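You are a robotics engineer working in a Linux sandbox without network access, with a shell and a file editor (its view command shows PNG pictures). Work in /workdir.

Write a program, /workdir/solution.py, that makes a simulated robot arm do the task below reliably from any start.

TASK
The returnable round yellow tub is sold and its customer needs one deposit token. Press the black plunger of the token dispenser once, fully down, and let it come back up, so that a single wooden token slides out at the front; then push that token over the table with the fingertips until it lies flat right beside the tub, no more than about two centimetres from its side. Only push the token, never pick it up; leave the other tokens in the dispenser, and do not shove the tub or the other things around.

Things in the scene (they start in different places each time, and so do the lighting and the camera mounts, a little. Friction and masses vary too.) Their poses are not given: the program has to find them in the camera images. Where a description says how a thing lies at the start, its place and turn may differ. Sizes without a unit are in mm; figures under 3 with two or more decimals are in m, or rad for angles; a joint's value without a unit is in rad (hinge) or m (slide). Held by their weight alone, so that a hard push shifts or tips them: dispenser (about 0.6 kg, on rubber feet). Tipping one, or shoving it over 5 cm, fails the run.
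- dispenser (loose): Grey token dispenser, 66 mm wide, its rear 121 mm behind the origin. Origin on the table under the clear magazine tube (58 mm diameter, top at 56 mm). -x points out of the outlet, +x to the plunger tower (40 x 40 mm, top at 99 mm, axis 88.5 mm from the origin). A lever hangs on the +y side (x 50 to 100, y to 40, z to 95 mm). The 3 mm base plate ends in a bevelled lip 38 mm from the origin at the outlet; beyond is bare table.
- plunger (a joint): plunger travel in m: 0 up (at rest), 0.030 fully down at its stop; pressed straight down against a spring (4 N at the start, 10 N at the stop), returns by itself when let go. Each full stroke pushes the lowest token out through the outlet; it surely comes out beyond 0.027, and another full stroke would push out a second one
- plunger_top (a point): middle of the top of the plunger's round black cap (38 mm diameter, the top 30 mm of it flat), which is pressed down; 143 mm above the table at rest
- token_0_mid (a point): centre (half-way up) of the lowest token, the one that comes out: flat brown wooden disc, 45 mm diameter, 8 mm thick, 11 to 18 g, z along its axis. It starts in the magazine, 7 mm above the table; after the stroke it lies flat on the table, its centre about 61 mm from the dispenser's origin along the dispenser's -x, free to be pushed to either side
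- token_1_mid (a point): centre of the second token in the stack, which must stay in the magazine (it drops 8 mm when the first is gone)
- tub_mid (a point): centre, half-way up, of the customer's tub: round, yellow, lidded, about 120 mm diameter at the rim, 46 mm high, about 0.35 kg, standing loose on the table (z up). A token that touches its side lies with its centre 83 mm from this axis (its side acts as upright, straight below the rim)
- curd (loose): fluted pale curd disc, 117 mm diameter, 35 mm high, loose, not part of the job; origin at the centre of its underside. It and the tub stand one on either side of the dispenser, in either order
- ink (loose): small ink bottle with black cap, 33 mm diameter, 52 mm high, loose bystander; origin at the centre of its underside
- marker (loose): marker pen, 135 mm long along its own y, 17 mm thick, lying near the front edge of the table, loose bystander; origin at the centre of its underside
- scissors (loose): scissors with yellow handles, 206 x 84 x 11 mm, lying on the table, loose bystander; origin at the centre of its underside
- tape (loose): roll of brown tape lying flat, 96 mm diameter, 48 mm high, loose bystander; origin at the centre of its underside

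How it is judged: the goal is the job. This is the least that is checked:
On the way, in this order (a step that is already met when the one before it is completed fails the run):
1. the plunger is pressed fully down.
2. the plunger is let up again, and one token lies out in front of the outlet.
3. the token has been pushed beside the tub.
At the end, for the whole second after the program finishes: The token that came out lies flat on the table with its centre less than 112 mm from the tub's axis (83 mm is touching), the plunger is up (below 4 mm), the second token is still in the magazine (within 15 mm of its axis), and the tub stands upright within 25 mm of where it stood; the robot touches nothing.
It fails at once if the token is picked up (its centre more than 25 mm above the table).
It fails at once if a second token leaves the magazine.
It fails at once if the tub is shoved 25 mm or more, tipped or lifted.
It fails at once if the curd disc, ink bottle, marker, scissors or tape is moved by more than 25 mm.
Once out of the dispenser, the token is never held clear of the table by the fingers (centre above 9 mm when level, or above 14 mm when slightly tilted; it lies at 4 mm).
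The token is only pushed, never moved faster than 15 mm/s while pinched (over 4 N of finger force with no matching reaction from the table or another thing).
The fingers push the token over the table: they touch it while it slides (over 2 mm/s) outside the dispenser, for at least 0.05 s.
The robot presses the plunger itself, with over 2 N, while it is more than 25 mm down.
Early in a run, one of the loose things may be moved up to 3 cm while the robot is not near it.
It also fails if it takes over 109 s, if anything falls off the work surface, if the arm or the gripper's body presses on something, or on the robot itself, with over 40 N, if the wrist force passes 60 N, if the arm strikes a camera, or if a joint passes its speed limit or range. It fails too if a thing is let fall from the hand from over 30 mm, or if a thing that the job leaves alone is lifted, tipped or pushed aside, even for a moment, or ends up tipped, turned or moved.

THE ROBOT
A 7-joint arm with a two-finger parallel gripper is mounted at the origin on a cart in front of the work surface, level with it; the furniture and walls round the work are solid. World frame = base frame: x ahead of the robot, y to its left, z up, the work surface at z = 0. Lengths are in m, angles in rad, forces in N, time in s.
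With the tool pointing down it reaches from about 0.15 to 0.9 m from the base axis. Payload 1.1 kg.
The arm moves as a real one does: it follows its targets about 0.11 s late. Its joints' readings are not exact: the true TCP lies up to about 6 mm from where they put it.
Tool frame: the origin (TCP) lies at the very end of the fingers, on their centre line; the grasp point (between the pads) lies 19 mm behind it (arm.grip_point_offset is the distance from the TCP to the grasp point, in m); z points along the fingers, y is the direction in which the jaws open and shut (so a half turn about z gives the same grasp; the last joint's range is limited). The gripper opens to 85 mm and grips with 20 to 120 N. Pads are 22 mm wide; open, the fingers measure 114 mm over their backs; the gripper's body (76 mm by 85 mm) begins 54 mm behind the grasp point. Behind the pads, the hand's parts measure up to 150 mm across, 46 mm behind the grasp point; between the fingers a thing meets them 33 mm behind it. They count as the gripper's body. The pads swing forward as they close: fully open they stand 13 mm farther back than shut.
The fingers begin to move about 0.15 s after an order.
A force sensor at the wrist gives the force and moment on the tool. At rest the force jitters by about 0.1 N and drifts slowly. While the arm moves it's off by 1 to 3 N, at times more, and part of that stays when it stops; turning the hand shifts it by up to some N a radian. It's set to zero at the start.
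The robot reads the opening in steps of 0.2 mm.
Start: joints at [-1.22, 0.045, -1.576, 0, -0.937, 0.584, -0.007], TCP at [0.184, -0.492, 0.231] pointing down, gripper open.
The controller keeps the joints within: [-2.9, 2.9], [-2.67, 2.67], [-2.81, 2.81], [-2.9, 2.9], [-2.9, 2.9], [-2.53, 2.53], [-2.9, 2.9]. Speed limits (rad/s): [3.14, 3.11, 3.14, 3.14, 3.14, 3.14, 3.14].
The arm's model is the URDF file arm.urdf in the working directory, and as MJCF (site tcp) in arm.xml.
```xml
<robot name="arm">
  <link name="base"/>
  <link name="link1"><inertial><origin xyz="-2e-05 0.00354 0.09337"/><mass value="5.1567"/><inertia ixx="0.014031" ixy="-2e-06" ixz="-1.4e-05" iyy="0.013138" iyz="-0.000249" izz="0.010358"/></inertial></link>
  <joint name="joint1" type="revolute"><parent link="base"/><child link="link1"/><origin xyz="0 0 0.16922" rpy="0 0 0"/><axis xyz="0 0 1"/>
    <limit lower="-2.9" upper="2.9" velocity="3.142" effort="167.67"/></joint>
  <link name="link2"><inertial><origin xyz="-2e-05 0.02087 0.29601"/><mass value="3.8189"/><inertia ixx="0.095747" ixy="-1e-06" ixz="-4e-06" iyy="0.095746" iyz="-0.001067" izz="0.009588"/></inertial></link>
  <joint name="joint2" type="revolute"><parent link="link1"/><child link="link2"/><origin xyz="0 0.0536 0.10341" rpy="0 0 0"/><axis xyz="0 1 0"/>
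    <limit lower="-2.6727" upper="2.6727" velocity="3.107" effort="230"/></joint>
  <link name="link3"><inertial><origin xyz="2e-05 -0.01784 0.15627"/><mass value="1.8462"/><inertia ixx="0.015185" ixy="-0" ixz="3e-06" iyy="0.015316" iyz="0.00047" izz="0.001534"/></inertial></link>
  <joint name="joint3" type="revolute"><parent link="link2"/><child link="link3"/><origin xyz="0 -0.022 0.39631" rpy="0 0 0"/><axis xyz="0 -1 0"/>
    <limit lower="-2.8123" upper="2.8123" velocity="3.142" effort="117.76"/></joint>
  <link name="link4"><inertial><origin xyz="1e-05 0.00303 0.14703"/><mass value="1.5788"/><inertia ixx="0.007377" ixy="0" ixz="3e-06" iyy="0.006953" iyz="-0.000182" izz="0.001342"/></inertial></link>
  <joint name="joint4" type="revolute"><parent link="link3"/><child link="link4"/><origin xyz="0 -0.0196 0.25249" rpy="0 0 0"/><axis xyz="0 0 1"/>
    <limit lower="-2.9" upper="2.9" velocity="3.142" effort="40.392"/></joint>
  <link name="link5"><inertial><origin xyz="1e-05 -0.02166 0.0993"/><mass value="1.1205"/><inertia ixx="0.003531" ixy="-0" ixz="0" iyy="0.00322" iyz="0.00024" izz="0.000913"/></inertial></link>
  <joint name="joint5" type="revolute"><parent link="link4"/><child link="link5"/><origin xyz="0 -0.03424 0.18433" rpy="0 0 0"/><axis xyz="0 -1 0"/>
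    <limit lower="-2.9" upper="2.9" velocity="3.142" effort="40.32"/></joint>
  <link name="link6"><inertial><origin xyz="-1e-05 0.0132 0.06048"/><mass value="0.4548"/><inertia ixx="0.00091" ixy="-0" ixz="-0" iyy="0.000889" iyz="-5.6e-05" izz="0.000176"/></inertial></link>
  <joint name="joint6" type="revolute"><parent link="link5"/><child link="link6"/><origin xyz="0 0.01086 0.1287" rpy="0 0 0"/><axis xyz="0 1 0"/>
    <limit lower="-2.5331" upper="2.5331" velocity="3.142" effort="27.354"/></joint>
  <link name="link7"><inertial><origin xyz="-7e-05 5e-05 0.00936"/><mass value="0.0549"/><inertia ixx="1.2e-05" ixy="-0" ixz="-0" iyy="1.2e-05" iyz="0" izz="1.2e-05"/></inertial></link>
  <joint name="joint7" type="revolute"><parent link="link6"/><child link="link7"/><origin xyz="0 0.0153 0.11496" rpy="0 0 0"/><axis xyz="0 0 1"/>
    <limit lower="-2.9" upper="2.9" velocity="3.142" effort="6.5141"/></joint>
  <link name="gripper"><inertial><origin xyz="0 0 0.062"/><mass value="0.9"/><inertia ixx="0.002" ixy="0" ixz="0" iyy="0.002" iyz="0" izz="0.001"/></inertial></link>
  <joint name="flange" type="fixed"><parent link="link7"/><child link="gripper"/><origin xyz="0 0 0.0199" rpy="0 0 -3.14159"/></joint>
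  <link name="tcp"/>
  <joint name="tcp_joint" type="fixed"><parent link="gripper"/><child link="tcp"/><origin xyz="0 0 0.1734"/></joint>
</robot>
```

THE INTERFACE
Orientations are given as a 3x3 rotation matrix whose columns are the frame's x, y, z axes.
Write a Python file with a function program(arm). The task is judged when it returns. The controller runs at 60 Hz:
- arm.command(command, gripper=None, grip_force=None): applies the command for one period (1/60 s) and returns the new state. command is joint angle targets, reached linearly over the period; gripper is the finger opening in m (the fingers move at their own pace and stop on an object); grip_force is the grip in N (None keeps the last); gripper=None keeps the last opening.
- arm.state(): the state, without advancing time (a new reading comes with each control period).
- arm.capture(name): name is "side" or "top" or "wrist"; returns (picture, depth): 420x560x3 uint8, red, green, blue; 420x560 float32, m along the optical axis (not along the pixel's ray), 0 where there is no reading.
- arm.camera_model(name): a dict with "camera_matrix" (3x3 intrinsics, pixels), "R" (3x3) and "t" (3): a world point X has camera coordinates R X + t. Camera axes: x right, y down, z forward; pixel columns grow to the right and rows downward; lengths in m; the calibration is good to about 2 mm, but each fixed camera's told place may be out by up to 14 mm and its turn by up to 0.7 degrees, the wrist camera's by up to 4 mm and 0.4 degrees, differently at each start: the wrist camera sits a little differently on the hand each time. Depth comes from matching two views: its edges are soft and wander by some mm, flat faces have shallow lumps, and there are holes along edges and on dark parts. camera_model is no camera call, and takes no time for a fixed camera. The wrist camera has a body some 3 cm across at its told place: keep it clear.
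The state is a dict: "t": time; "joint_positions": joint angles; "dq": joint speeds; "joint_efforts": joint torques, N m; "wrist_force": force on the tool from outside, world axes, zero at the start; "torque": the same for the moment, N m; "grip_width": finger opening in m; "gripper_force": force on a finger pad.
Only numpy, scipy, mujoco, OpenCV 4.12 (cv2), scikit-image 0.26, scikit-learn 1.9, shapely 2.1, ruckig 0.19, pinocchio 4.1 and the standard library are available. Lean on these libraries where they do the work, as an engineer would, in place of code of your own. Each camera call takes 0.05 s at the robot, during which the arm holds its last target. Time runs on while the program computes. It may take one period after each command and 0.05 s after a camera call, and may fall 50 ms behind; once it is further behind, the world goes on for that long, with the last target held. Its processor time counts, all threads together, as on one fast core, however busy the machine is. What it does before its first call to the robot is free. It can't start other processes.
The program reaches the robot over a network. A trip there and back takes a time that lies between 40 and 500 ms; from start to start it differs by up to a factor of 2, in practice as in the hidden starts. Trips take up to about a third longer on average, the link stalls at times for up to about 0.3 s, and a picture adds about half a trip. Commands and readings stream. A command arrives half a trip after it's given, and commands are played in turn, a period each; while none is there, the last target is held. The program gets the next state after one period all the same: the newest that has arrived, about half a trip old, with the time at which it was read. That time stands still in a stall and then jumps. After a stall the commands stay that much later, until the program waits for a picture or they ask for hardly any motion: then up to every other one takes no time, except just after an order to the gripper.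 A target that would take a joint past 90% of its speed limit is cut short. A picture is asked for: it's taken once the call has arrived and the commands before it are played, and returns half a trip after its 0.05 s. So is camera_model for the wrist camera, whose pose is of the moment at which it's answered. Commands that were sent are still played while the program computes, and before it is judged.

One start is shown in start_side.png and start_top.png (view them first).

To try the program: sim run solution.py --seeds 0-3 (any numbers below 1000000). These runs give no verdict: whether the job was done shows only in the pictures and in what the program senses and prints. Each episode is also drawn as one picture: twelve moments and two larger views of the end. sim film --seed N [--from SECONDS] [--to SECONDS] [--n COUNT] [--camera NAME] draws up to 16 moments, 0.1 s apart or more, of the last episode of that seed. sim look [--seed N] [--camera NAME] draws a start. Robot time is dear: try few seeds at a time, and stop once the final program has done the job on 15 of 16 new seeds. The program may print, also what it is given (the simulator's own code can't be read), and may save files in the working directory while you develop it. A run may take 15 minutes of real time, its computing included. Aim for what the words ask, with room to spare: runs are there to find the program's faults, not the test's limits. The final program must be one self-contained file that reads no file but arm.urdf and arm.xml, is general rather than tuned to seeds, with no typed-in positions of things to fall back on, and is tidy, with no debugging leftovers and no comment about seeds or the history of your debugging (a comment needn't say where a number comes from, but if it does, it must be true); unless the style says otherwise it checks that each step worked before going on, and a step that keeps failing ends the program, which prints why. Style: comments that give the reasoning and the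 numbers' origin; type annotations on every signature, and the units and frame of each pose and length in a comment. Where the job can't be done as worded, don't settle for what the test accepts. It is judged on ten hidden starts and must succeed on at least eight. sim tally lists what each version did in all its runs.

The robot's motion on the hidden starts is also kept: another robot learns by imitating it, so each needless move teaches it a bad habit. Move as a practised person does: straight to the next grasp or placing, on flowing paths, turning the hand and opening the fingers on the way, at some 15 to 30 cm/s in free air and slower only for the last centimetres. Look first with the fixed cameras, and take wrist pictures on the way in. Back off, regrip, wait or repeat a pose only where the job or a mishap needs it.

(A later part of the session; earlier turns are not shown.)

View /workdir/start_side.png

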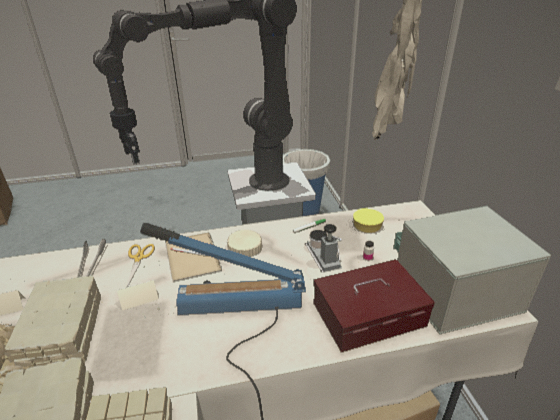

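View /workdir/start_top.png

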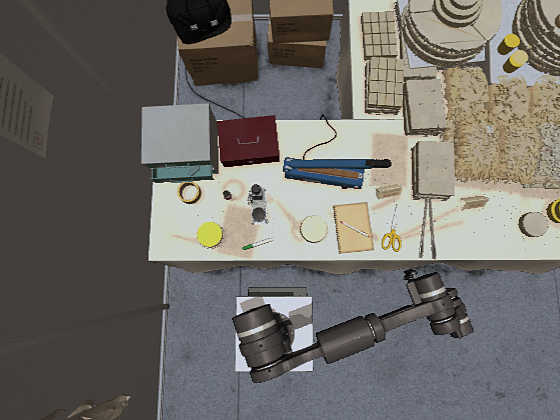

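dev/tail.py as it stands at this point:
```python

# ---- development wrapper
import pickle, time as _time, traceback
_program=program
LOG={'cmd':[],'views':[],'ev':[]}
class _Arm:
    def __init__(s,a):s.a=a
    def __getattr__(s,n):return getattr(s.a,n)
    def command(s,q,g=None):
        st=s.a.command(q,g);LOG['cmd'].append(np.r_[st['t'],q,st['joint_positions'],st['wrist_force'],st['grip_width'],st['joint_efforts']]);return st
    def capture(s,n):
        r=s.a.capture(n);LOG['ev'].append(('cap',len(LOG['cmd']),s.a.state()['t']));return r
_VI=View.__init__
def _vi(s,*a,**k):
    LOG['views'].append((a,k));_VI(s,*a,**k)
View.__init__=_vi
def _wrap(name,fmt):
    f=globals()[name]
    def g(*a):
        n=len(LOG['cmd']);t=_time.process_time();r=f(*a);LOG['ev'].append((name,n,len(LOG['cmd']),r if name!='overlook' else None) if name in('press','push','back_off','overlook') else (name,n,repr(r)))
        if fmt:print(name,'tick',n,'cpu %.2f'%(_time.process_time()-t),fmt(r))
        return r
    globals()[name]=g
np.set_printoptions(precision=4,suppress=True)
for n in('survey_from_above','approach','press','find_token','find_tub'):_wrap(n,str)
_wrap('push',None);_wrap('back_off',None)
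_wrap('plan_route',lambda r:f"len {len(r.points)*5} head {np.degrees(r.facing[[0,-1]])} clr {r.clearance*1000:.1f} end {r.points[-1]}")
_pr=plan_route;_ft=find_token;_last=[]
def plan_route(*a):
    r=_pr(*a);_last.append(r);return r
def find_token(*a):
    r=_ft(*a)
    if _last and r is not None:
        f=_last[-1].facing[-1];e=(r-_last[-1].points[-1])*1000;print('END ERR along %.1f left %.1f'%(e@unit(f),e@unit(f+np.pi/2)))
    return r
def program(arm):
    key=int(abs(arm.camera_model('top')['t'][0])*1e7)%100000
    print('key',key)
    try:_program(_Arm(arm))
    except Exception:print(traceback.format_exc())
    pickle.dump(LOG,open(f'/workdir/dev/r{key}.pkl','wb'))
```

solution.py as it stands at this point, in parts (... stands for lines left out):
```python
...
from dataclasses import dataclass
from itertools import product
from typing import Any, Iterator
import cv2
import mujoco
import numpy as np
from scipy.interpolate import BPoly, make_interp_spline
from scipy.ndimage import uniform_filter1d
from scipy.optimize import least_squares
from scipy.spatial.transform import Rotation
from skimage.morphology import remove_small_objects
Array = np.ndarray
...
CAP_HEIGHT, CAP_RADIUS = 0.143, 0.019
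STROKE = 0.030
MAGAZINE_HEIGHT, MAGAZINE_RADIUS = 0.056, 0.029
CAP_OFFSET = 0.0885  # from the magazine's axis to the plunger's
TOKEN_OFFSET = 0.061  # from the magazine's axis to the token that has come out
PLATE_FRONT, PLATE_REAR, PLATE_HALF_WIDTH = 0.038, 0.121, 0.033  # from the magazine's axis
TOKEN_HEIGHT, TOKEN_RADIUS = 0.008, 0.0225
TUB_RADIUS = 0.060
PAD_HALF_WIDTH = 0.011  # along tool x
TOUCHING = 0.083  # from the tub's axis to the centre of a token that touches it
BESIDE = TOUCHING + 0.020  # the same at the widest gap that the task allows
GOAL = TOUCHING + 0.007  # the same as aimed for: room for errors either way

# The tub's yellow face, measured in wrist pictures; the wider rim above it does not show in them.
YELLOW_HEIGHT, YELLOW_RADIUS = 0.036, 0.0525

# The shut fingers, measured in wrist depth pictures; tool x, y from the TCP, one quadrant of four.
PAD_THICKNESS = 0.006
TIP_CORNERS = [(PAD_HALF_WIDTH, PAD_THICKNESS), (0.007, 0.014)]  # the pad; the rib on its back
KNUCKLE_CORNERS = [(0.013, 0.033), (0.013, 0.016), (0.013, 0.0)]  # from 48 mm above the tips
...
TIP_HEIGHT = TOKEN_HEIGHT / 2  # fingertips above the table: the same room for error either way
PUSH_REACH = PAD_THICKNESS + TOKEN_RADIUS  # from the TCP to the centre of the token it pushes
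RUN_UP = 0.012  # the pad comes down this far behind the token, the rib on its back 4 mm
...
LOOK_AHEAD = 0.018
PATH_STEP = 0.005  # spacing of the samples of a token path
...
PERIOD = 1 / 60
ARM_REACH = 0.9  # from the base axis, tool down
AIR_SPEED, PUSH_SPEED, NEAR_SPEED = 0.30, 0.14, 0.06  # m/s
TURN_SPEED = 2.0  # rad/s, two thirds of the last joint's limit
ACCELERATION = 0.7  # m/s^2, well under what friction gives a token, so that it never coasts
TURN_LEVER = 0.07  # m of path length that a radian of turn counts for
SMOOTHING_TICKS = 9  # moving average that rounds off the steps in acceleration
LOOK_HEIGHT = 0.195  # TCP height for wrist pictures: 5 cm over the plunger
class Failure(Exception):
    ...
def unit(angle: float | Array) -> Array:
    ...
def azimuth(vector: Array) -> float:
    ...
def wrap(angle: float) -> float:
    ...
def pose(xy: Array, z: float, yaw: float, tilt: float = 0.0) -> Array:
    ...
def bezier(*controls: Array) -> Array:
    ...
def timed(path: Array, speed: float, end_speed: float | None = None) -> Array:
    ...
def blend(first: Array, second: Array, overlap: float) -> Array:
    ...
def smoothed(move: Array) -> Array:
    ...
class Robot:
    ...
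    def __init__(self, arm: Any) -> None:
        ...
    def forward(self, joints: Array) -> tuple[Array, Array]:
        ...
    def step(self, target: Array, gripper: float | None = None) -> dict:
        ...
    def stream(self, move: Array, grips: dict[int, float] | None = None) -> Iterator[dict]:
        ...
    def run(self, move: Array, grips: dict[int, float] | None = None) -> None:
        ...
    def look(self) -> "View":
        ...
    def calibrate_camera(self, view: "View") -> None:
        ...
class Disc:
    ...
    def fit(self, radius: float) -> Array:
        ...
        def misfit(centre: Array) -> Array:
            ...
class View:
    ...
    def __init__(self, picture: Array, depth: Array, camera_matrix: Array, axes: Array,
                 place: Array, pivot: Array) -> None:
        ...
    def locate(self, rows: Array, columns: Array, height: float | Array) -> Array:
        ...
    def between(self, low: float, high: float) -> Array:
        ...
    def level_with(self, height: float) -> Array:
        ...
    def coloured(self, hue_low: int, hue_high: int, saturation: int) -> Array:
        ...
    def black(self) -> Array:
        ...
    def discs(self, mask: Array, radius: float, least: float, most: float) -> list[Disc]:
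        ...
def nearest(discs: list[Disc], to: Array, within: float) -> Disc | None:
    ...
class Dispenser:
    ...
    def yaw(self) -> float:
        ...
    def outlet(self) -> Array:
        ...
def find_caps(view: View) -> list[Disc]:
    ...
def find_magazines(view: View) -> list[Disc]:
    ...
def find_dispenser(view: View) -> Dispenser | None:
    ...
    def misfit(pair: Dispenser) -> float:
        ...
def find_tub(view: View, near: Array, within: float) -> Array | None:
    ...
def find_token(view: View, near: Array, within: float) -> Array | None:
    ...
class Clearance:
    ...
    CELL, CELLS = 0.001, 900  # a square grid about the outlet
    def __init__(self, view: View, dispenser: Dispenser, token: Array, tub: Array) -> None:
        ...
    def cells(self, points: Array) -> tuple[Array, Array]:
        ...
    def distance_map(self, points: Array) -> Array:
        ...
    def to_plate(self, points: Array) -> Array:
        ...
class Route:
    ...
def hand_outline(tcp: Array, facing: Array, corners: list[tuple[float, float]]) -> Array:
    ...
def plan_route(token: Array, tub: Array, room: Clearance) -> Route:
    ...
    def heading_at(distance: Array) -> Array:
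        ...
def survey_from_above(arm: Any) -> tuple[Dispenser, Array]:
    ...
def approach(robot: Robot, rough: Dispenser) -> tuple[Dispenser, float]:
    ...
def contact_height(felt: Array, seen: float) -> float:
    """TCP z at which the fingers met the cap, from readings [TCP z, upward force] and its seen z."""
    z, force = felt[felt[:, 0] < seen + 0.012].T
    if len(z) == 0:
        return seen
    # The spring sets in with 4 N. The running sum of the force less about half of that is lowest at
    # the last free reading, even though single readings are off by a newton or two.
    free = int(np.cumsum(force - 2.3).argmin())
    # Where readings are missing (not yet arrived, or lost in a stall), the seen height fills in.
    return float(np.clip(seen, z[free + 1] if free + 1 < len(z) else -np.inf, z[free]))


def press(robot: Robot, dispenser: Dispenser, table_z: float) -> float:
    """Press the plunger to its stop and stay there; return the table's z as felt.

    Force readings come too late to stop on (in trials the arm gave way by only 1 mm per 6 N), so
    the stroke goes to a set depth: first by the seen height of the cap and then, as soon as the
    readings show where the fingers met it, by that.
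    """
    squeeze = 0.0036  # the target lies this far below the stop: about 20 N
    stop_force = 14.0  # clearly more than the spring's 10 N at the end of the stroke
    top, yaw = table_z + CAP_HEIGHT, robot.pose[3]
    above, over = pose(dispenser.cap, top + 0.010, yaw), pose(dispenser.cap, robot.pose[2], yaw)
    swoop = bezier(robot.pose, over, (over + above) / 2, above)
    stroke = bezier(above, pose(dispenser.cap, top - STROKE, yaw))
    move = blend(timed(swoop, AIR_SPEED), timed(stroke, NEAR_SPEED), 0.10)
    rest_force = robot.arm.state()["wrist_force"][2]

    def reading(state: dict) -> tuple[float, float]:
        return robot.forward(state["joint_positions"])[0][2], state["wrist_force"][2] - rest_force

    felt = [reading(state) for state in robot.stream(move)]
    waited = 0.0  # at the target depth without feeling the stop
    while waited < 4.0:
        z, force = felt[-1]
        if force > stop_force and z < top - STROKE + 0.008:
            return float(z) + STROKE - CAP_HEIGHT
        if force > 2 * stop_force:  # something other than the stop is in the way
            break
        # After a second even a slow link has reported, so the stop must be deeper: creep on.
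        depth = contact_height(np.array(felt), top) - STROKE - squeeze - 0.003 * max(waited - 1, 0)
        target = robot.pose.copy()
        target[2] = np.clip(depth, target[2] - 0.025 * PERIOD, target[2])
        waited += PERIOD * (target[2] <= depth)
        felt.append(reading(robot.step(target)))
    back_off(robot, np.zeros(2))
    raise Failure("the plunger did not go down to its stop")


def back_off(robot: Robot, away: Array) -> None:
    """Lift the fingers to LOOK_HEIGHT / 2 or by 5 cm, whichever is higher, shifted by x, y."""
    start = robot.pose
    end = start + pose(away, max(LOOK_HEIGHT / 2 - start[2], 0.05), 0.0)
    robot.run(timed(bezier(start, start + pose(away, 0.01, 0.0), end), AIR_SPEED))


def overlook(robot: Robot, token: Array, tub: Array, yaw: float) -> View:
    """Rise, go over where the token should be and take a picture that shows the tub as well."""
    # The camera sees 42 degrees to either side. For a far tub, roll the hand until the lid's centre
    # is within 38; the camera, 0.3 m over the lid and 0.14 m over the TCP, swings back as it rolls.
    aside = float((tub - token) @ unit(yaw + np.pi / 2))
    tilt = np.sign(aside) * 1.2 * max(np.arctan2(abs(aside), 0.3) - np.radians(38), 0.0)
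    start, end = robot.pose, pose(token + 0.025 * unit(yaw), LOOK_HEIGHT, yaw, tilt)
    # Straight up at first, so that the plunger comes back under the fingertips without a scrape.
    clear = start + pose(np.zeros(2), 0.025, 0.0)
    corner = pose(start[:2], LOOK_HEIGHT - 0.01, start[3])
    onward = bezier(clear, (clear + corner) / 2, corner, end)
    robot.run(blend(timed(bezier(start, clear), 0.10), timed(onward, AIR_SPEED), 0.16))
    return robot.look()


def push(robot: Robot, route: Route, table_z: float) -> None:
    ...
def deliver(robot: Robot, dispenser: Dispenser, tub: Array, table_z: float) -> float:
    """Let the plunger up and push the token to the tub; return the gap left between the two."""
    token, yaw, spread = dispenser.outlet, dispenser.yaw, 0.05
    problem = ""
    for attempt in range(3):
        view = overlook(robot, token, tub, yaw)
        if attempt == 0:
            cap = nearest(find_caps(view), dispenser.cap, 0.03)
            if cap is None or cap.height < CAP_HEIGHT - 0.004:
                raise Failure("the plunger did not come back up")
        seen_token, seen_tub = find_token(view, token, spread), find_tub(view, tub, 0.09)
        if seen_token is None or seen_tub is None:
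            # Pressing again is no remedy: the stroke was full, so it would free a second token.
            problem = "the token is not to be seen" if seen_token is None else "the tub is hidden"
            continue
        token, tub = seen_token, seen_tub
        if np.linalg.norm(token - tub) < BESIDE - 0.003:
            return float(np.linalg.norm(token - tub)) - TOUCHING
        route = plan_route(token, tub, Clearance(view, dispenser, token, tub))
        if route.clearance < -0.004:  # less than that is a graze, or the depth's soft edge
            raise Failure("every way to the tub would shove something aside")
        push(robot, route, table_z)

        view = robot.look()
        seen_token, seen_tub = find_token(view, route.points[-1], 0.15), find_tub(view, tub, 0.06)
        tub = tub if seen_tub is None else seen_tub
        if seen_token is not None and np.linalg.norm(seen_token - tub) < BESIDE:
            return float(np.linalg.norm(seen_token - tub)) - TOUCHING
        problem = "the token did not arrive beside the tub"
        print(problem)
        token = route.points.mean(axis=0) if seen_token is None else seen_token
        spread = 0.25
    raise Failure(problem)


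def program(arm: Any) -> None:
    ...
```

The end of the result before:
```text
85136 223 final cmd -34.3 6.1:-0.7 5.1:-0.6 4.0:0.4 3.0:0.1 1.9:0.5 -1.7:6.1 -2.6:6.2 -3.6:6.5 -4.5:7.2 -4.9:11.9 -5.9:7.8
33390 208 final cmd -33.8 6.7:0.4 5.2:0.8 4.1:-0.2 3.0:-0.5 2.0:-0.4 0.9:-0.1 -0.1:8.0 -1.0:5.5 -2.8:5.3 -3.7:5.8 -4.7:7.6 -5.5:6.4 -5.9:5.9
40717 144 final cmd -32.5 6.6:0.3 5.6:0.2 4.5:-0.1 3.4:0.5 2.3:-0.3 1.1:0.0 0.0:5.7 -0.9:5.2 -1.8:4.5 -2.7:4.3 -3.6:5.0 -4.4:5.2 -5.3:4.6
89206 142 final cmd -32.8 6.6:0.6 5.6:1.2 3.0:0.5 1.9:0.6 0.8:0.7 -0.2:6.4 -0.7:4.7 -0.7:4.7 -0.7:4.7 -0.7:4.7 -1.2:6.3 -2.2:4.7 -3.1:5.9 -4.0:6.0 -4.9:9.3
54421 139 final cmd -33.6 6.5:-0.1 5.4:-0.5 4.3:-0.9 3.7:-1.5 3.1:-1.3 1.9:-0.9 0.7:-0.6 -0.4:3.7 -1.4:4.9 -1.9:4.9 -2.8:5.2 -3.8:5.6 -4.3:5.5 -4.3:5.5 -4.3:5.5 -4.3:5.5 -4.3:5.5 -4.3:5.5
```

```bash
cd /workdir; python3 - <<'E'
s=open('solution.py').read()
def R(a,b):
    global s
    assert s.count(a)==1,a
    s=s.replace(a,b)
def B(a,b,c):
    global s
    i=s.index(a);j=s.index(b,i);s=s[:i]+c+s[j:]
B("    # Where readings are missing","def press",'''    high, low = z[free], z[free + 1] if free + 1 < len(z) else -np.inf
    # Contact came between that reading and the next. Where they are far apart (a stall, or the next
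    # has yet to arrive), the seen height fills in: a guess that is too low would press too hard.
    return float(np.clip(seen, low, max((high + low) / 2, high - 0.0015)))


''')
R("squeeze = 0.0036  #","squeeze = 0.0034  #")
R("GOAL = TOUCHING + 0.007","GOAL = TOUCHING + 0.008")
R("def overlook(robot: Robot, token: Array, tub: Array, yaw: float) -> View:","def overlook(robot: Robot, token: Array, tub: Array, yaw: float, margin: float) -> View:")
B("    # The camera sees 42","    aside =",'''    # The camera sees 42 degrees to either side. For a far tub, roll the hand until the tub's centre
    # is the angle `margin` inside that. The camera is 0.3 m over the tub, and as it swings away
    # from it with the roll, a fifth more is needed.
''')
R("np.radians(38), 0.0)","np.radians(42) + margin, 0.0)")
R("overlook(robot, token, tub, yaw)","overlook(robot, token, tub, yaw, np.radians(7 + 5 * attempt))")
open('solution.py','w').write(s)
t=open('dev/tail.py').read()
t=t.replace("def program(arm):","""_pu=push;_n=[0]
def push(robot,route,z):
    if not _n[0]:
        f=route.facing[0];side=unit(f+np.pi/2);side=side*np.sign(-side[0])
        route=Route(route.points+side*np.minimum(np.arange(len(route.points))*.0012,.03)[:,None]*(1),route.facing,0)
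    _n[0]+=1;_pu(robot,route,z)
def program(arm):""")
open('dev/tail_fault.py','w').write(t)
E
cat solution.py dev/tail_fault.py > dev/devsol.py; sim run dev/devsol.py --seeds 12,15 | grep -v survey; cat solution.py
```

```text
seed 12: ran (19.79 s, 0.27 s of it while the program computed)
  peaks (forces smoothed over 0.04 s; joint_speed as a share of its limit): {'wrist_N': 19.44, 'joint_speed': 0.3}
  printed:
    key 40717
    find_tub tick 0 cpu 0.00 [ 0.4558 -0.1368]
    approach tick 0 cpu 0.08 (Dispenser(cap=array([0.5983, 0.1051]), origin=array([0.5128, 0.1212])), 0.00152606950116832)
    press tick 174 cpu 0.07 -0.002576122514736212
    find_token tick 404 cpu 0.00 [0.4519 0.1316]
    find_tub tick 404 cpu 0.00 [ 0.465  -0.1379]
    plan_route tick 404 cpu 0.10 len 195 head [-108.2275  -88.2275] clr 53.7 end [ 0.4369 -0.0513]
    find_token tick 654 cpu 0.00 [ 0.4368 -0.032 ]
    END ERR along -19.3 left 0.4
    find_tub tick 654 cpu 0.00 [ 0.462  -0.1373]
    the token did not arrive beside the tub
    find_token tick 734 cpu 0.00 [ 0.438  -0.0332]
    END ERR along -18.0 left 1.6
    find_tub tick 734 cpu 0.00 [ 0.4626 -0.1405]
    plan_route tick 734 cpu 0.11 len 25 head [-77.0796 -77.0796] clr 61.4 end [ 0.4423 -0.0518]
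    find_token tick 912 cpu 0.00 [ 0.442  -0.0521]
    END ERR along 0.3 left -0.3
    find_tub tick 912 cpu 0.00 [ 0.4617 -0.1386]
    done: the token lies 6 mm from the tub's side
seed 15: ran (21.47 s, 0.23 s of it while the program computed)
  peaks (forces smoothed over 0.04 s; joint_speed as a share of its limit): {'wrist_N': 19.59, 'joint_speed': 0.57}
  printed:
    key 89206
    find_tub tick 0 cpu 0.00 [0.4146 0.4156]
    approach tick 0 cpu 0.09 (Dispenser(cap=array([0.6479, 0.0438]), origin=array([0.5632, 0.0663])), 0.000916850821050974)
    press tick 171 cpu 0.07 -0.002713485813903599
    find_token tick 400 cpu 0.00 [0.5028 0.0827]
    find_tub tick 400 cpu 0.00 [0.4021 0.4111]
    plan_route tick 400 cpu 0.09 len 265 head [ 89.053 109.053] clr 67.2 end [0.4521 0.335 ]
    find_token tick 683 cpu 0.00 [0.4971 0.2259]
    END ERR along -117.9 left -7.0
    find_tub tick 683 cpu 0.00 [0.4047 0.4117]
    the token did not arrive beside the tub
    find_token tick 772 cpu 0.00 [0.4977 0.2253]
    END ERR along -118.6 left -7.3
    find_tub tick 772 cpu 0.00 [0.4064 0.4113]
    plan_route tick 772 cpu 0.09 len 125 head [116.1392 116.1392] clr 65.0 end [0.4465 0.3296]
    find_token tick 992 cpu 0.00 [0.4463 0.3296]
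    END ERR along -0.0 left 0.2
    find_tub tick 992 cpu 0.00 [0.4051 0.4117]
    done: the token lies 9 mm from the tub's side
seed 12 drawn, picture: /workdir/pics/film_33_12.png
seed 15 drawn, picture: /workdir/pics/film_33_15.png
2 run
"""Dispense one deposit token and push it over the table until it lies beside the yellow tub.

1. The top camera finds the dispenser and the tub; a wrist picture on the way in refines them.
2. The shut fingertips press the plunger to its stop, which also tells how high the table is.
3. A wrist picture on the way down finds the token, the tub and whatever lies between them.
4. The flat back of a fingertip pushes the token to the tub in one stroke. The fingers stay shut,
   with the jaws' axis along the way: turned across it, the knuckles would strike the magazine.
5. A last wrist picture checks where the token lies.

Lengths are in m, angles in rad, forces in N, times in s. Positions are in the base frame as the
joint readings give it, unless a comment names another frame. A "pose" is [x, y, z, yaw, tilt] of
the TCP: the tool points down with its x axis (the wrist camera's side) at azimuth yaw, and is then
rolled by tilt about that axis.
"""
from dataclasses import dataclass
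from itertools import product
from typing import Any, Iterator

import cv2
import mujoco
import numpy as np
from scipy.interpolate import BPoly, make_interp_spline
from scipy.ndimage import uniform_filter1d
from scipy.optimize import least_squares
from scipy.spatial.transform import Rotation
from skimage.morphology import remove_small_objects

Array = np.ndarray

# Sizes given by the task; heights are above the table.
CAP_HEIGHT, CAP_RADIUS = 0.143, 0.019
STROKE = 0.030
MAGAZINE_HEIGHT, MAGAZINE_RADIUS = 0.056, 0.029
CAP_OFFSET = 0.0885  # from the magazine's axis to the plunger's
TOKEN_OFFSET = 0.061  # from the magazine's axis to the token that has come out
PLATE_FRONT, PLATE_REAR, PLATE_HALF_WIDTH = 0.038, 0.121, 0.033  # from the magazine's axis
TOKEN_HEIGHT, TOKEN_RADIUS = 0.008, 0.0225
TUB_RADIUS = 0.060
PAD_HALF_WIDTH = 0.011  # along tool x
TOUCHING = 0.083  # from the tub's axis to the centre of a token that touches it
BESIDE = TOUCHING + 0.020  # the same at the widest gap that the task allows
GOAL = TOUCHING + 0.008  # the same as aimed for: room for errors either way

# The tub's yellow face, measured in wrist pictures; the wider rim above it does not show in them.
YELLOW_HEIGHT, YELLOW_RADIUS = 0.036, 0.0525

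# The shut fingers, measured in wrist depth pictures; tool x, y from the TCP, one quadrant of four.
PAD_THICKNESS = 0.006
TIP_CORNERS = [(PAD_HALF_WIDTH, PAD_THICKNESS), (0.007, 0.014)]  # the pad; the rib on its back
KNUCKLE_CORNERS = [(0.013, 0.033), (0.013, 0.016), (0.013, 0.0)]  # from 48 mm above the tips

# The push.
TIP_HEIGHT = TOKEN_HEIGHT / 2  # fingertips above the table: the same room for error either way
PUSH_REACH = PAD_THICKNESS + TOKEN_RADIUS  # from the TCP to the centre of the token it pushes
RUN_UP = 0.012  # the pad comes down this far behind the token, the rib on its back 4 mm
# In a bend the pad drags the token outwards, unless it faces the way the path runs c^2 / r further
# on, for a disc of radius r whose friction acts at c, somewhere from 2 r / 3 to r.
LOOK_AHEAD = 0.018
PATH_STEP = 0.005  # spacing of the samples of a token path

# Motion.
PERIOD = 1 / 60
ARM_REACH = 0.9  # from the base axis, tool down
AIR_SPEED, PUSH_SPEED, NEAR_SPEED = 0.30, 0.14, 0.06  # m/s
TURN_SPEED = 2.0  # rad/s, two thirds of the last joint's limit
ACCELERATION = 0.7  # m/s^2, well under what friction gives a token, so that it never coasts
TURN_LEVER = 0.07  # m of path length that a radian of turn counts for
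SMOOTHING_TICKS = 9  # moving average that rounds off the steps in acceleration
LOOK_HEIGHT = 0.195  # TCP height for wrist pictures: 5 cm over the plunger


class Failure(Exception):
    """A step did not work and cannot be made good."""


def unit(angle: float | Array) -> Array:
    """Horizontal unit vector(s) at the given azimuth."""
    return np.stack([np.cos(angle), np.sin(angle)], axis=-1)


def azimuth(vector: Array) -> float:
    """Azimuth of a horizontal vector."""
    return float(np.arctan2(vector[1], vector[0]))


def wrap(angle: float) -> float:
    """The same angle within -pi..pi."""
    return (angle + np.pi) % (2 * np.pi) - np.pi


def pose(xy: Array, z: float, yaw: float, tilt: float = 0.0) -> Array:
    """A TCP pose as described at the top of the file."""
    return np.array([xy[0], xy[1], z, yaw, tilt])


# ---------------------------------------------------------------------------------------- motion


def bezier(*controls: Array) -> Array:
    """Closely spaced poses on the Bezier curve with the given control poses."""
    return BPoly(np.array(controls)[:, None, :], [0, 1])(np.linspace(0, 1, 200))


def timed(path: Array, speed: float, end_speed: float | None = None) -> Array:
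    """One pose per period along `path`, rest to rest; `end_speed` holds over the last 15 mm."""
    steps = np.diff(path, axis=0)
    shift, turn = np.linalg.norm(steps[:, :3], axis=1), np.linalg.norm(steps[:, 3:], axis=1)
    length = np.hypot(shift, TURN_LEVER * turn) + 1e-9
    allowed = length / (np.maximum(shift / speed, turn / TURN_SPEED) + 1e-9)
    along = np.r_[0, np.cumsum(length)]
    limit = np.r_[0, np.minimum(allowed[:-1], allowed[1:]), 0]
    if end_speed is not None:
        limit = np.where(along > along[-1] - 0.015, np.minimum(limit, end_speed), limit)
    # The fastest speed at each sample from which every other sample's limit can still be met.
    apart = np.abs(along[:, None] - along)
    velocity = np.sqrt((limit**2 + 2 * ACCELERATION * apart).min(axis=1))
    times = np.r_[0, np.cumsum(2 * length / (velocity[:-1] + velocity[1:]))]
    ticks = np.arange(0, times[-1] + PERIOD, PERIOD)
    return np.stack([np.interp(ticks, times, column) for column in path.T], axis=1)


def blend(first: Array, second: Array, overlap: float) -> Array:
    """Chain two timed moves, the second setting off `overlap` seconds before the first ends."""
    count = min(round(overlap / PERIOD), len(first), len(second))
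    chained = np.vstack([first, np.repeat(first[-1:], len(second) - count, axis=0)])
    chained[-len(second):] += second - second[0]
    return chained


def smoothed(move: Array) -> Array:
    """The timed move with bounded jerk; it takes SMOOTHING_TICKS periods longer."""
    half = SMOOTHING_TICKS // 2
    padded = np.pad(move, ((half, half), (0, 0)), mode="edge")
    return uniform_filter1d(padded, SMOOTHING_TICKS, axis=0, mode="nearest")


class Robot:
    """The arm, commanded in TCP poses."""

    def __init__(self, arm: Any) -> None:
        self.model = mujoco.MjModel.from_xml_path("arm.xml")
        self.data = mujoco.MjData(self.model)
        self.arm = arm
        self.joints = np.array(arm.state()["joint_positions"])  # the last target
        tcp, axes = self.forward(self.joints)
        self.pose = pose(tcp, tcp[2], azimuth(axes[:, 0]))  # the last target
        camera = arm.camera_model("wrist")
        self.camera_matrix = camera["camera_matrix"]
        # The wrist camera's told mount, in the tool frame. Asking once saves a trip per picture.
        self.camera_axes = axes.T @ camera["R"].T
        self.camera_place = axes.T @ (-camera["R"].T @ camera["t"] - tcp)

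    def forward(self, joints: Array) -> tuple[Array, Array]:
        """TCP position and tool axes for the given joint angles."""
        self.data.qpos[:] = joints
        mujoco.mj_kinematics(self.model, self.data)
        return self.data.site_xpos[0].copy(), self.data.site_xmat[0].reshape(3, 3).copy()

    def step(self, target: Array, gripper: float | None = None) -> dict:
        """Command a pose for one period, by damped least squares from the last target."""
        wanted = Rotation.from_euler("ZX", [target[3], np.pi + target[4]]).as_matrix()
        jacobian = np.zeros((6, 7))
        for _ in range(2):
            tcp, axes = self.forward(self.joints)
            mujoco.mj_comPos(self.model, self.data)
            mujoco.mj_jacSite(self.model, self.data, jacobian[:3], jacobian[3:], 0)
            error = np.r_[target[:3] - tcp, Rotation.from_matrix(wanted @ axes.T).as_rotvec()]
            gain = np.linalg.solve(jacobian @ jacobian.T + 1e-5 * np.eye(6), error)
            self.joints = self.joints + jacobian.T @ gain
        self.pose = target.copy()
        return self.arm.command(self.joints, gripper)

    def stream(self, move: Array, grips: dict[int, float] | None = None) -> Iterator[dict]:
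        """Play a timed move, yielding each state; `grips` maps periods to finger openings."""
        for tick, target in enumerate(smoothed(move)):
            yield self.step(target, (grips or {}).get(tick))

    def run(self, move: Array, grips: dict[int, float] | None = None) -> None:
        """Play a timed move to its end."""
        for _ in self.stream(move, grips):
            pass

    def look(self) -> "View":
        """A wrist picture from the present pose."""
        for _ in range(7):  # the arm follows 0.11 s late
            self.step(self.pose)
        picture, depth = self.arm.capture("wrist")
        tcp, axes = self.forward(self.arm.state()["joint_positions"])
        place = tcp + axes @ self.camera_place
        return View(picture, depth, self.camera_matrix, axes @ self.camera_axes, place, pivot=tcp)

    def calibrate_camera(self, view: "View") -> None:
        """Take the error out of the camera's told mount, by the shut pads seen in `view`.

        The pads' edges towards the camera belong at tool x = PAD_HALF_WIDTH, centred on y = 0.
        """
        seen = view.rays[view.depth > 0] * view.depth[view.depth > 0, None]
        points = seen[seen[:, 2] < 0.2] @ self.camera_axes.T + self.camera_place  # tool frame
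        pads = points[(np.abs(points - [PAD_HALF_WIDTH, 0, -0.021]) < [0.012, 0.02, 0.009]).all(1)]
        if len(pads) < 100:
            raise Failure("the wrist camera does not see the fingertips")
        edges = pads[np.abs(pads[:, 0] - np.percentile(pads[:, 0], 75)) < 0.0015]
        middle = np.percentile(edges[:, 1], [5, 95]).mean()
        error = np.array([np.median(edges[:, 0]) - PAD_HALF_WIDTH, middle, 0])
        self.camera_place = self.camera_place - error
        view.place = view.place - view.axes @ self.camera_axes.T @ error


# ---------------------------------------------------------------------------------------- vision


@dataclass
class Disc:
    """A round, level face."""

    outline: Array  # x, y of the edge that shows, less where the picture's border cuts it
    centre: Array  # x, y of the middle of the part that shows
    height: float  # above the table

    def fit(self, radius: float) -> Array:
        """x, y of the true centre, given the radius; the robust loss discounts hidden stretches."""
        def misfit(centre: Array) -> Array:
            return np.linalg.norm(self.outline - centre, axis=1) - radius

        return least_squares(misfit, self.centre, loss="cauchy", f_scale=0.0015, xtol=1e-4).x


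class View:
    """A picture with its camera's pose, levelled by the table that it shows."""

    def __init__(self, picture: Array, depth: Array, camera_matrix: Array, axes: Array,
                 place: Array, pivot: Array) -> None:
        """`axes`, `place`: the camera's told pose. `pivot`: the point that levelling keeps."""
        self.hsv = cv2.cvtColor(picture, cv2.COLOR_RGB2HSV)
        self.depth, self.focal = depth, camera_matrix[0, 0]
        rows, columns = np.indices(depth.shape, dtype=np.float32)
        self.rays = np.dstack([(columns - camera_matrix[0, 2]) / self.focal,  # camera frame
                               (rows - camera_matrix[1, 2]) / self.focal, np.ones_like(rows)])
        sparse = (self.rays[::4, ::4] * depth[::4, ::4, None])[depth[::4, ::4] > 0]
        points = sparse @ axes.T + place - pivot
        # Fit the table's plane, in narrowing bands from its nominal place at z = 0.
        terms, plane = np.c_[points[:, :2], np.ones(len(points))], np.array([0, 0, -pivot[2]])
        for band in (0.03, 0.015, 0.008, 0.005, 0.004):
            on_table = np.abs(terms @ plane - points[:, 2]) < band
            if on_table.sum() < 200:
                raise Failure("a picture shows no table")
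            plane = np.linalg.lstsq(terms[on_table], points[on_table, 2], rcond=None)[0]
        level = Rotation.from_rotvec([-plane[1], plane[0], 0]).as_matrix()
        self.axes, self.place = level @ axes, pivot + level @ (place - pivot)
        self.table_z = float(pivot[2] + plane[2])
        height = depth * (self.rays @ self.axes[2]) + self.place[2] - self.table_z
        self.height = np.where(depth > 0, height, np.nan).astype(np.float32)  # above the table
< truncated lines 300-438 >
...ngertips, `tall` for the knuckles. Every path stops short
        # of the tub by design, so only the knuckles have to mind it.
        self.low = self.distance_map(np.vstack([points[other], beyond_edge]))
        self.tall = self.distance_map(np.vstack([points[heights > 0.03], rim]))
        # The table that the hand hid from the camera: something may lie there.
        self.unseen = self.distance_map(view.locate(*np.nonzero(view.height > 0.17), 0.0))

    def cells(self, points: Array) -> tuple[Array, Array]:
        """Grid indices of points x, y."""
        index = np.clip(((points - self.corner) / self.CELL).astype(np.int32), 0, self.CELLS - 1)
        return index[..., 0], index[..., 1]

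    def distance_map(self, points: Array) -> Array:
        """Each cell's distance to the nearest of the points x, y."""
        free = np.ones((self.CELLS, self.CELLS), np.uint8)
        free[self.cells(points)] = 0
        return cv2.distanceTransform(free, cv2.DIST_L2, 5) * self.CELL

    def to_plate(self, points: Array) -> Array:
        """Signed distance to the dispenser's base plate, which is too thin to show in depth."""
        yaw = self.dispenser.yaw
        local = (points - self.dispenser.origin) @ np.c_[unit(yaw), unit(yaw + np.pi / 2)]
        along = np.maximum(-PLATE_FRONT - local[..., 0], local[..., 0] - PLATE_REAR)
        across = np.abs(local[..., 1]) - PLATE_HALF_WIDTH
        outside = np.hypot(np.maximum(along, 0), np.maximum(across, 0))
        return outside + np.minimum(np.maximum(along, across), 0)


@dataclass
class Route:
    """A path for the token."""

    points: Array  # x, y of its centre, PATH_STEP apart
    facing: Array  # azimuth in which the pushing pad faces at each point
    clearance: float  # least distance from the token or the fingertips to a bystander


def hand_outline(tcp: Array, facing: Array, corners: list[tuple[float, float]]) -> Array:
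    """x, y of the hand's corners [..., corner, xy], for TCP places [..., xy] and pad azimuths."""
    across, along = np.concatenate([np.array(corners) * signs for signs in product((1, -1), repeat=2)]).T
    return (tcp[..., None, :] + along[:, None] * unit(facing)[..., None, :]
            + across[:, None] * unit(facing + np.pi / 2)[..., None, :])


def plan_route(token: Array, tub: Array, room: Clearance) -> Route:
    """The best of a family of paths that run straight, bend smoothly and run straight again."""
    travel = np.arange(0, np.linalg.norm(tub - token) + 0.03, PATH_STEP)
    family = np.meshgrid(azimuth(tub - token) + np.radians(np.arange(-75, 76, 3)),
                         np.radians(np.arange(-70, 71, 10)), [0.02, 0.06], [0.08, 0.16])
    first, bend, bend_start, bend_length = (values.reshape(-1, 1) for values in family)

    def heading_at(distance: Array) -> Array:
        phase = np.clip((distance - bend_start) / bend_length, 0, 1)
        return first + bend * phase**2 * (3 - 2 * phase)

    steps = PATH_STEP * unit(heading_at(travel + PATH_STEP / 2))
    points = token + np.cumsum(steps, axis=1) - steps  # [path, sample, xy]

    # Each path ends where it first comes within GOAL of the tub. Drop those that never do, and
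    # those that only glance in, more than 60 degrees off the way to its axis.
    distance = np.linalg.norm(points - tub, axis=2)
    last = (distance <= GOAL).argmax(axis=1)
    outer, inner = distance[np.arange(len(last)), [last - 1, last]]
    keep = (last > 0) & (outer - inner > PATH_STEP / 2)
    if not keep.any():
        raise Failure("no path leads from the token to the tub")
    overshoot = (GOAL - inner[keep]) / (outer - inner)[keep]  # as a share of the last step
    points, facing, last = points[keep], heading_at(travel + LOOK_AHEAD)[keep], last[keep]

    tcp = points - PUSH_REACH * unit(facing)
    tcp[:, 0] -= RUN_UP * unit(facing[:, 0])
    tips, knuckles = (hand_outline(tcp, facing, part) for part in (TIP_CORNERS, KNUCKLE_CORNERS))
    token_room = room.low[room.cells(points)] - TOKEN_RADIUS
    tip_room = room.low[room.cells(tips)].min(axis=2)
    # The cost is in m of path. Bends count because the token wanders on the pad in them. Each risk
    # counts as the given detour at zero clearance, and falls off by e for every 4 mm of it; the
    # plate counts less, since the token starts against its lip and brushing that does no harm.
    cost = (last - overshoot) * PATH_STEP + (0.01 * bend**2 / bend_length)[keep, 0]
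    risks = [(0.3, token_room), (0.3, tip_room), (0.3, room.tall[room.cells(knuckles)].min(axis=2)),
             (0.1, room.to_plate(tips).min(axis=2)), (0.1, room.to_plate(points) - TOKEN_RADIUS),
             (0.03, np.maximum(room.unseen[room.cells(points)] - TOKEN_RADIUS, 0))]
    used = np.arange(len(travel)) <= last[:, None]
    for detour, clearance in risks:
        cost += detour * np.linalg.norm(np.exp(-clearance / 0.004) * used, axis=1)

    best = int(cost.argmin())
    route = points[best, used[best]]
    route[-1] += (route[-2] - route[-1]) * overshoot[best]
    least = float(np.minimum(token_room, tip_room)[best, used[best]].min())
    return Route(route, facing[best, used[best]], least)


# --------------------------------------------------------------------------------------- the job


def survey_from_above(arm: Any) -> tuple[Dispenser, Array]:
    """The dispenser and the tub's x, y by the top camera, good to about 2 cm."""
    camera = arm.camera_model("top")
    place = -camera["R"].T @ camera["t"]
    for _ in range(3):
        view = View(*arm.capture("top"), camera["camera_matrix"], camera["R"].T, place, pivot=place)
        dispenser = find_dispenser(view)
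        tub = None if dispenser is None else find_tub(view, dispenser.origin, 0.6)
        if tub is not None:
            return dispenser, tub
    raise Failure("the top camera does not show both the dispenser and the tub")


def approach(robot: Robot, rough: Dispenser) -> tuple[Dispenser, float]:
    """Go to a look just short of the plunger; return the dispenser and the table's z as seen."""
    # Short of the cap and to one side, the fingers hide neither it nor the magazine.
    spot = rough.cap - 0.07 * unit(rough.yaw)
    spot = spot + 0.04 * unit(azimuth(robot.pose[:2] - spot))
    move = timed(bezier(robot.pose, pose(spot, LOOK_HEIGHT + 0.015, rough.yaw)), AIR_SPEED)
    robot.run(move, {len(move) // 4: 0.0})
    for _ in range(3):
        view = robot.look()
        robot.calibrate_camera(view)
        dispenser = find_dispenser(view)
        if dispenser is not None:
            return dispenser, view.table_z
    raise Failure("the wrist camera does not show the dispenser")


def contact_height(felt: Array, seen: float) -> float:
    """TCP z at which the fingers met the cap, from readings [TCP z, upward force] and its seen z."""
    z, force = felt[felt[:, 0] < seen + 0.012].T
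    if len(z) == 0:
        return seen
    # The spring sets in with 4 N. The running sum of the force less about half of that is lowest at
    # the last free reading, even though single readings are off by a newton or two.
    free = int(np.cumsum(force - 2.3).argmin())
    high, low = z[free], z[free + 1] if free + 1 < len(z) else -np.inf
    # Contact came between that reading and the next. Where they are far apart (a stall, or the next
    # has yet to arrive), the seen height fills in: a guess that is too low would press too hard.
    return float(np.clip(seen, low, max((high + low) / 2, high - 0.0015)))


def press(robot: Robot, dispenser: Dispenser, table_z: float) -> float:
    """Press the plunger to its stop and stay there; return the table's z as felt.

    Force readings come too late to stop on (in trials the arm gave way by only 1 mm per 6 N), so
    the stroke goes to a set depth: first by the seen height of the cap and then, as soon as the
    readings show where the fingers met it, by that.
    """
    squeeze = 0.0034  # the target lies this far below the stop: about 20 N
    stop_force = 14.0  # clearly more than the spring's 10 N at the end of the stroke
    top, yaw = table_z + CAP_HEIGHT, robot.pose[3]
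    above, over = pose(dispenser.cap, top + 0.010, yaw), pose(dispenser.cap, robot.pose[2], yaw)
    swoop = bezier(robot.pose, over, (over + above) / 2, above)
    stroke = bezier(above, pose(dispenser.cap, top - STROKE, yaw))
    move = blend(timed(swoop, AIR_SPEED), timed(stroke, NEAR_SPEED), 0.10)
    rest_force = robot.arm.state()["wrist_force"][2]

    def reading(state: dict) -> tuple[float, float]:
        return robot.forward(state["joint_positions"])[0][2], state["wrist_force"][2] - rest_force

    felt = [reading(state) for state in robot.stream(move)]
    waited = 0.0  # at the target depth without feeling the stop
    while waited < 4.0:
        z, force = felt[-1]
        if force > stop_force and z < top - STROKE + 0.008:
            return float(z) + STROKE - CAP_HEIGHT
        if force > 2 * stop_force:  # something other than the stop is in the way
            break
        # After a second even a slow link has reported, so the stop must be deeper: creep on.
        depth = contact_height(np.array(felt), top) - STROKE - squeeze - 0.003 * max(waited - 1, 0)
        target = robot.pose.copy()
        target[2] = np.clip(depth, target[2] - 0.025 * PERIOD, target[2])
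        waited += PERIOD * (target[2] <= depth)
        felt.append(reading(robot.step(target)))
    back_off(robot, np.zeros(2))
    raise Failure("the plunger did not go down to its stop")


def back_off(robot: Robot, away: Array) -> None:
    """Lift the fingers to LOOK_HEIGHT / 2 or by 5 cm, whichever is higher, shifted by x, y."""
    start = robot.pose
    end = start + pose(away, max(LOOK_HEIGHT / 2 - start[2], 0.05), 0.0)
    robot.run(timed(bezier(start, start + pose(away, 0.01, 0.0), end), AIR_SPEED))


def overlook(robot: Robot, token: Array, tub: Array, yaw: float, margin: float) -> View:
    """Rise, go over where the token should be and take a picture that shows the tub as well."""
    # The camera sees 42 degrees to either side. For a far tub, roll the hand until the tub's centre
    # is the angle `margin` inside that. The camera is 0.3 m over the tub, and as it swings away
    # from it with the roll, a fifth more is needed.
    aside = float((tub - token) @ unit(yaw + np.pi / 2))
    tilt = np.sign(aside) * 1.2 * max(np.arctan2(abs(aside), 0.3) - np.radians(42) + margin, 0.0)
    start, end = robot.pose, pose(token + 0.025 * unit(yaw), LOOK_HEIGHT, yaw, tilt)
    # Straight up at first, so that the plunger comes back under the fingertips without a scrape.
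    clear = start + pose(np.zeros(2), 0.025, 0.0)
    corner = pose(start[:2], LOOK_HEIGHT - 0.01, start[3])
    onward = bezier(clear, (clear + corner) / 2, corner, end)
    robot.run(blend(timed(bezier(start, clear), 0.10), timed(onward, AIR_SPEED), 0.16))
    return robot.look()


def push(robot: Robot, route: Route, table_z: float) -> None:
    """Come down behind the token, push it along the route and lift the fingers off it."""
    # Tool y lies along the way: of the two such yaws, take the one nearer to the present yaw.
    sideways = route.facing[0] - robot.pose[3]
    yaws = robot.pose[3] + wrap(2 * sideways + np.pi) / 2 + route.facing - route.facing[0]
    places = route.points - PUSH_REACH * unit(route.facing)
    behind = places[0] - RUN_UP * unit(route.facing[0])
    poses = np.array([pose(xy, table_z + TIP_HEIGHT, yaw)
                      for xy, yaw in zip([behind, *places], [yaws[0], *yaws])])
    along = np.r_[0, np.cumsum(np.linalg.norm(np.diff(poses[:, :2], axis=0), axis=1))]
    stroke = make_interp_spline(along, poses, k=1)(np.linspace(0, along[-1], 200))
    # Upright and in place before the fingers come level with the magazine's top.
    descent = bezier(robot.pose, *(pose(behind, z, yaws[0]) for z in (0.15, 0.12, 0.08)), poses[0])
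    move = blend(timed(descent, AIR_SPEED, NEAR_SPEED), timed(stroke, PUSH_SPEED, NEAR_SPEED), 0.05)

    # A token takes a fraction of a newton; the sensor is off by up to a few.
    rest_force = robot.arm.state()["wrist_force"]
    for state in robot.stream(move):
        if np.linalg.norm(state["wrist_force"] - rest_force) > 20.0:
            print("the fingers met something firm; lifting them")
            break
    back_off(robot, -0.012 * unit(route.facing[-1]))


def deliver(robot: Robot, dispenser: Dispenser, tub: Array, table_z: float) -> float:
    """Let the plunger up and push the token to the tub; return the gap left between the two."""
    token, yaw, spread = dispenser.outlet, dispenser.yaw, 0.05
    problem = ""
    for attempt in range(3):
        view = overlook(robot, token, tub, yaw, np.radians(7 + 5 * attempt))
        if attempt == 0:
            cap = nearest(find_caps(view), dispenser.cap, 0.03)
            if cap is None or cap.height < CAP_HEIGHT - 0.004:
                raise Failure("the plunger did not come back up")
        seen_token, seen_tub = find_token(view, token, spread), find_tub(view, tub, 0.09)
        if seen_token is None or seen_tub is None:
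            # Pressing again is no remedy: the stroke was full, so it would free a second token.
            problem = "the token is not to be seen" if seen_token is None else "the tub is hidden"
            continue
        token, tub = seen_token, seen_tub
        if np.linalg.norm(token - tub) < BESIDE - 0.003:
            return float(np.linalg.norm(token - tub)) - TOUCHING
        route = plan_route(token, tub, Clearance(view, dispenser, token, tub))
        if route.clearance < -0.004:  # less than that is a graze, or the depth's soft edge
            raise Failure("every way to the tub would shove something aside")
        push(robot, route, table_z)

        view = robot.look()
        seen_token, seen_tub = find_token(view, route.points[-1], 0.15), find_tub(view, tub, 0.06)
        tub = tub if seen_tub is None else seen_tub
        if seen_token is not None and np.linalg.norm(seen_token - tub) < BESIDE:
            return float(np.linalg.norm(seen_token - tub)) - TOUCHING
        problem = "the token did not arrive beside the tub"
        print(problem)
        token = route.points.mean(axis=0) if seen_token is None else seen_token
        spread = 0.25
    raise Failure(problem)


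def program(arm: Any) -> None:
    """Do the job, or print why it could not be done."""
    try:
        robot = Robot(arm)
        rough, tub = survey_from_above(arm)
        dispenser, seen_table_z = approach(robot, rough)
        table_z = press(robot, dispenser, seen_table_z)
        # What the felt and the seen table differ by is the error of the camera's mount along tool z.
        robot.camera_place[2] += seen_table_z - table_z
        gap = deliver(robot, dispenser, tub, table_z)
        print(f"done: the token lies {1000 * gap:.0f} mm from the tub's side")
    except Failure as failure:
        print(f"gave up: {failure}")
```

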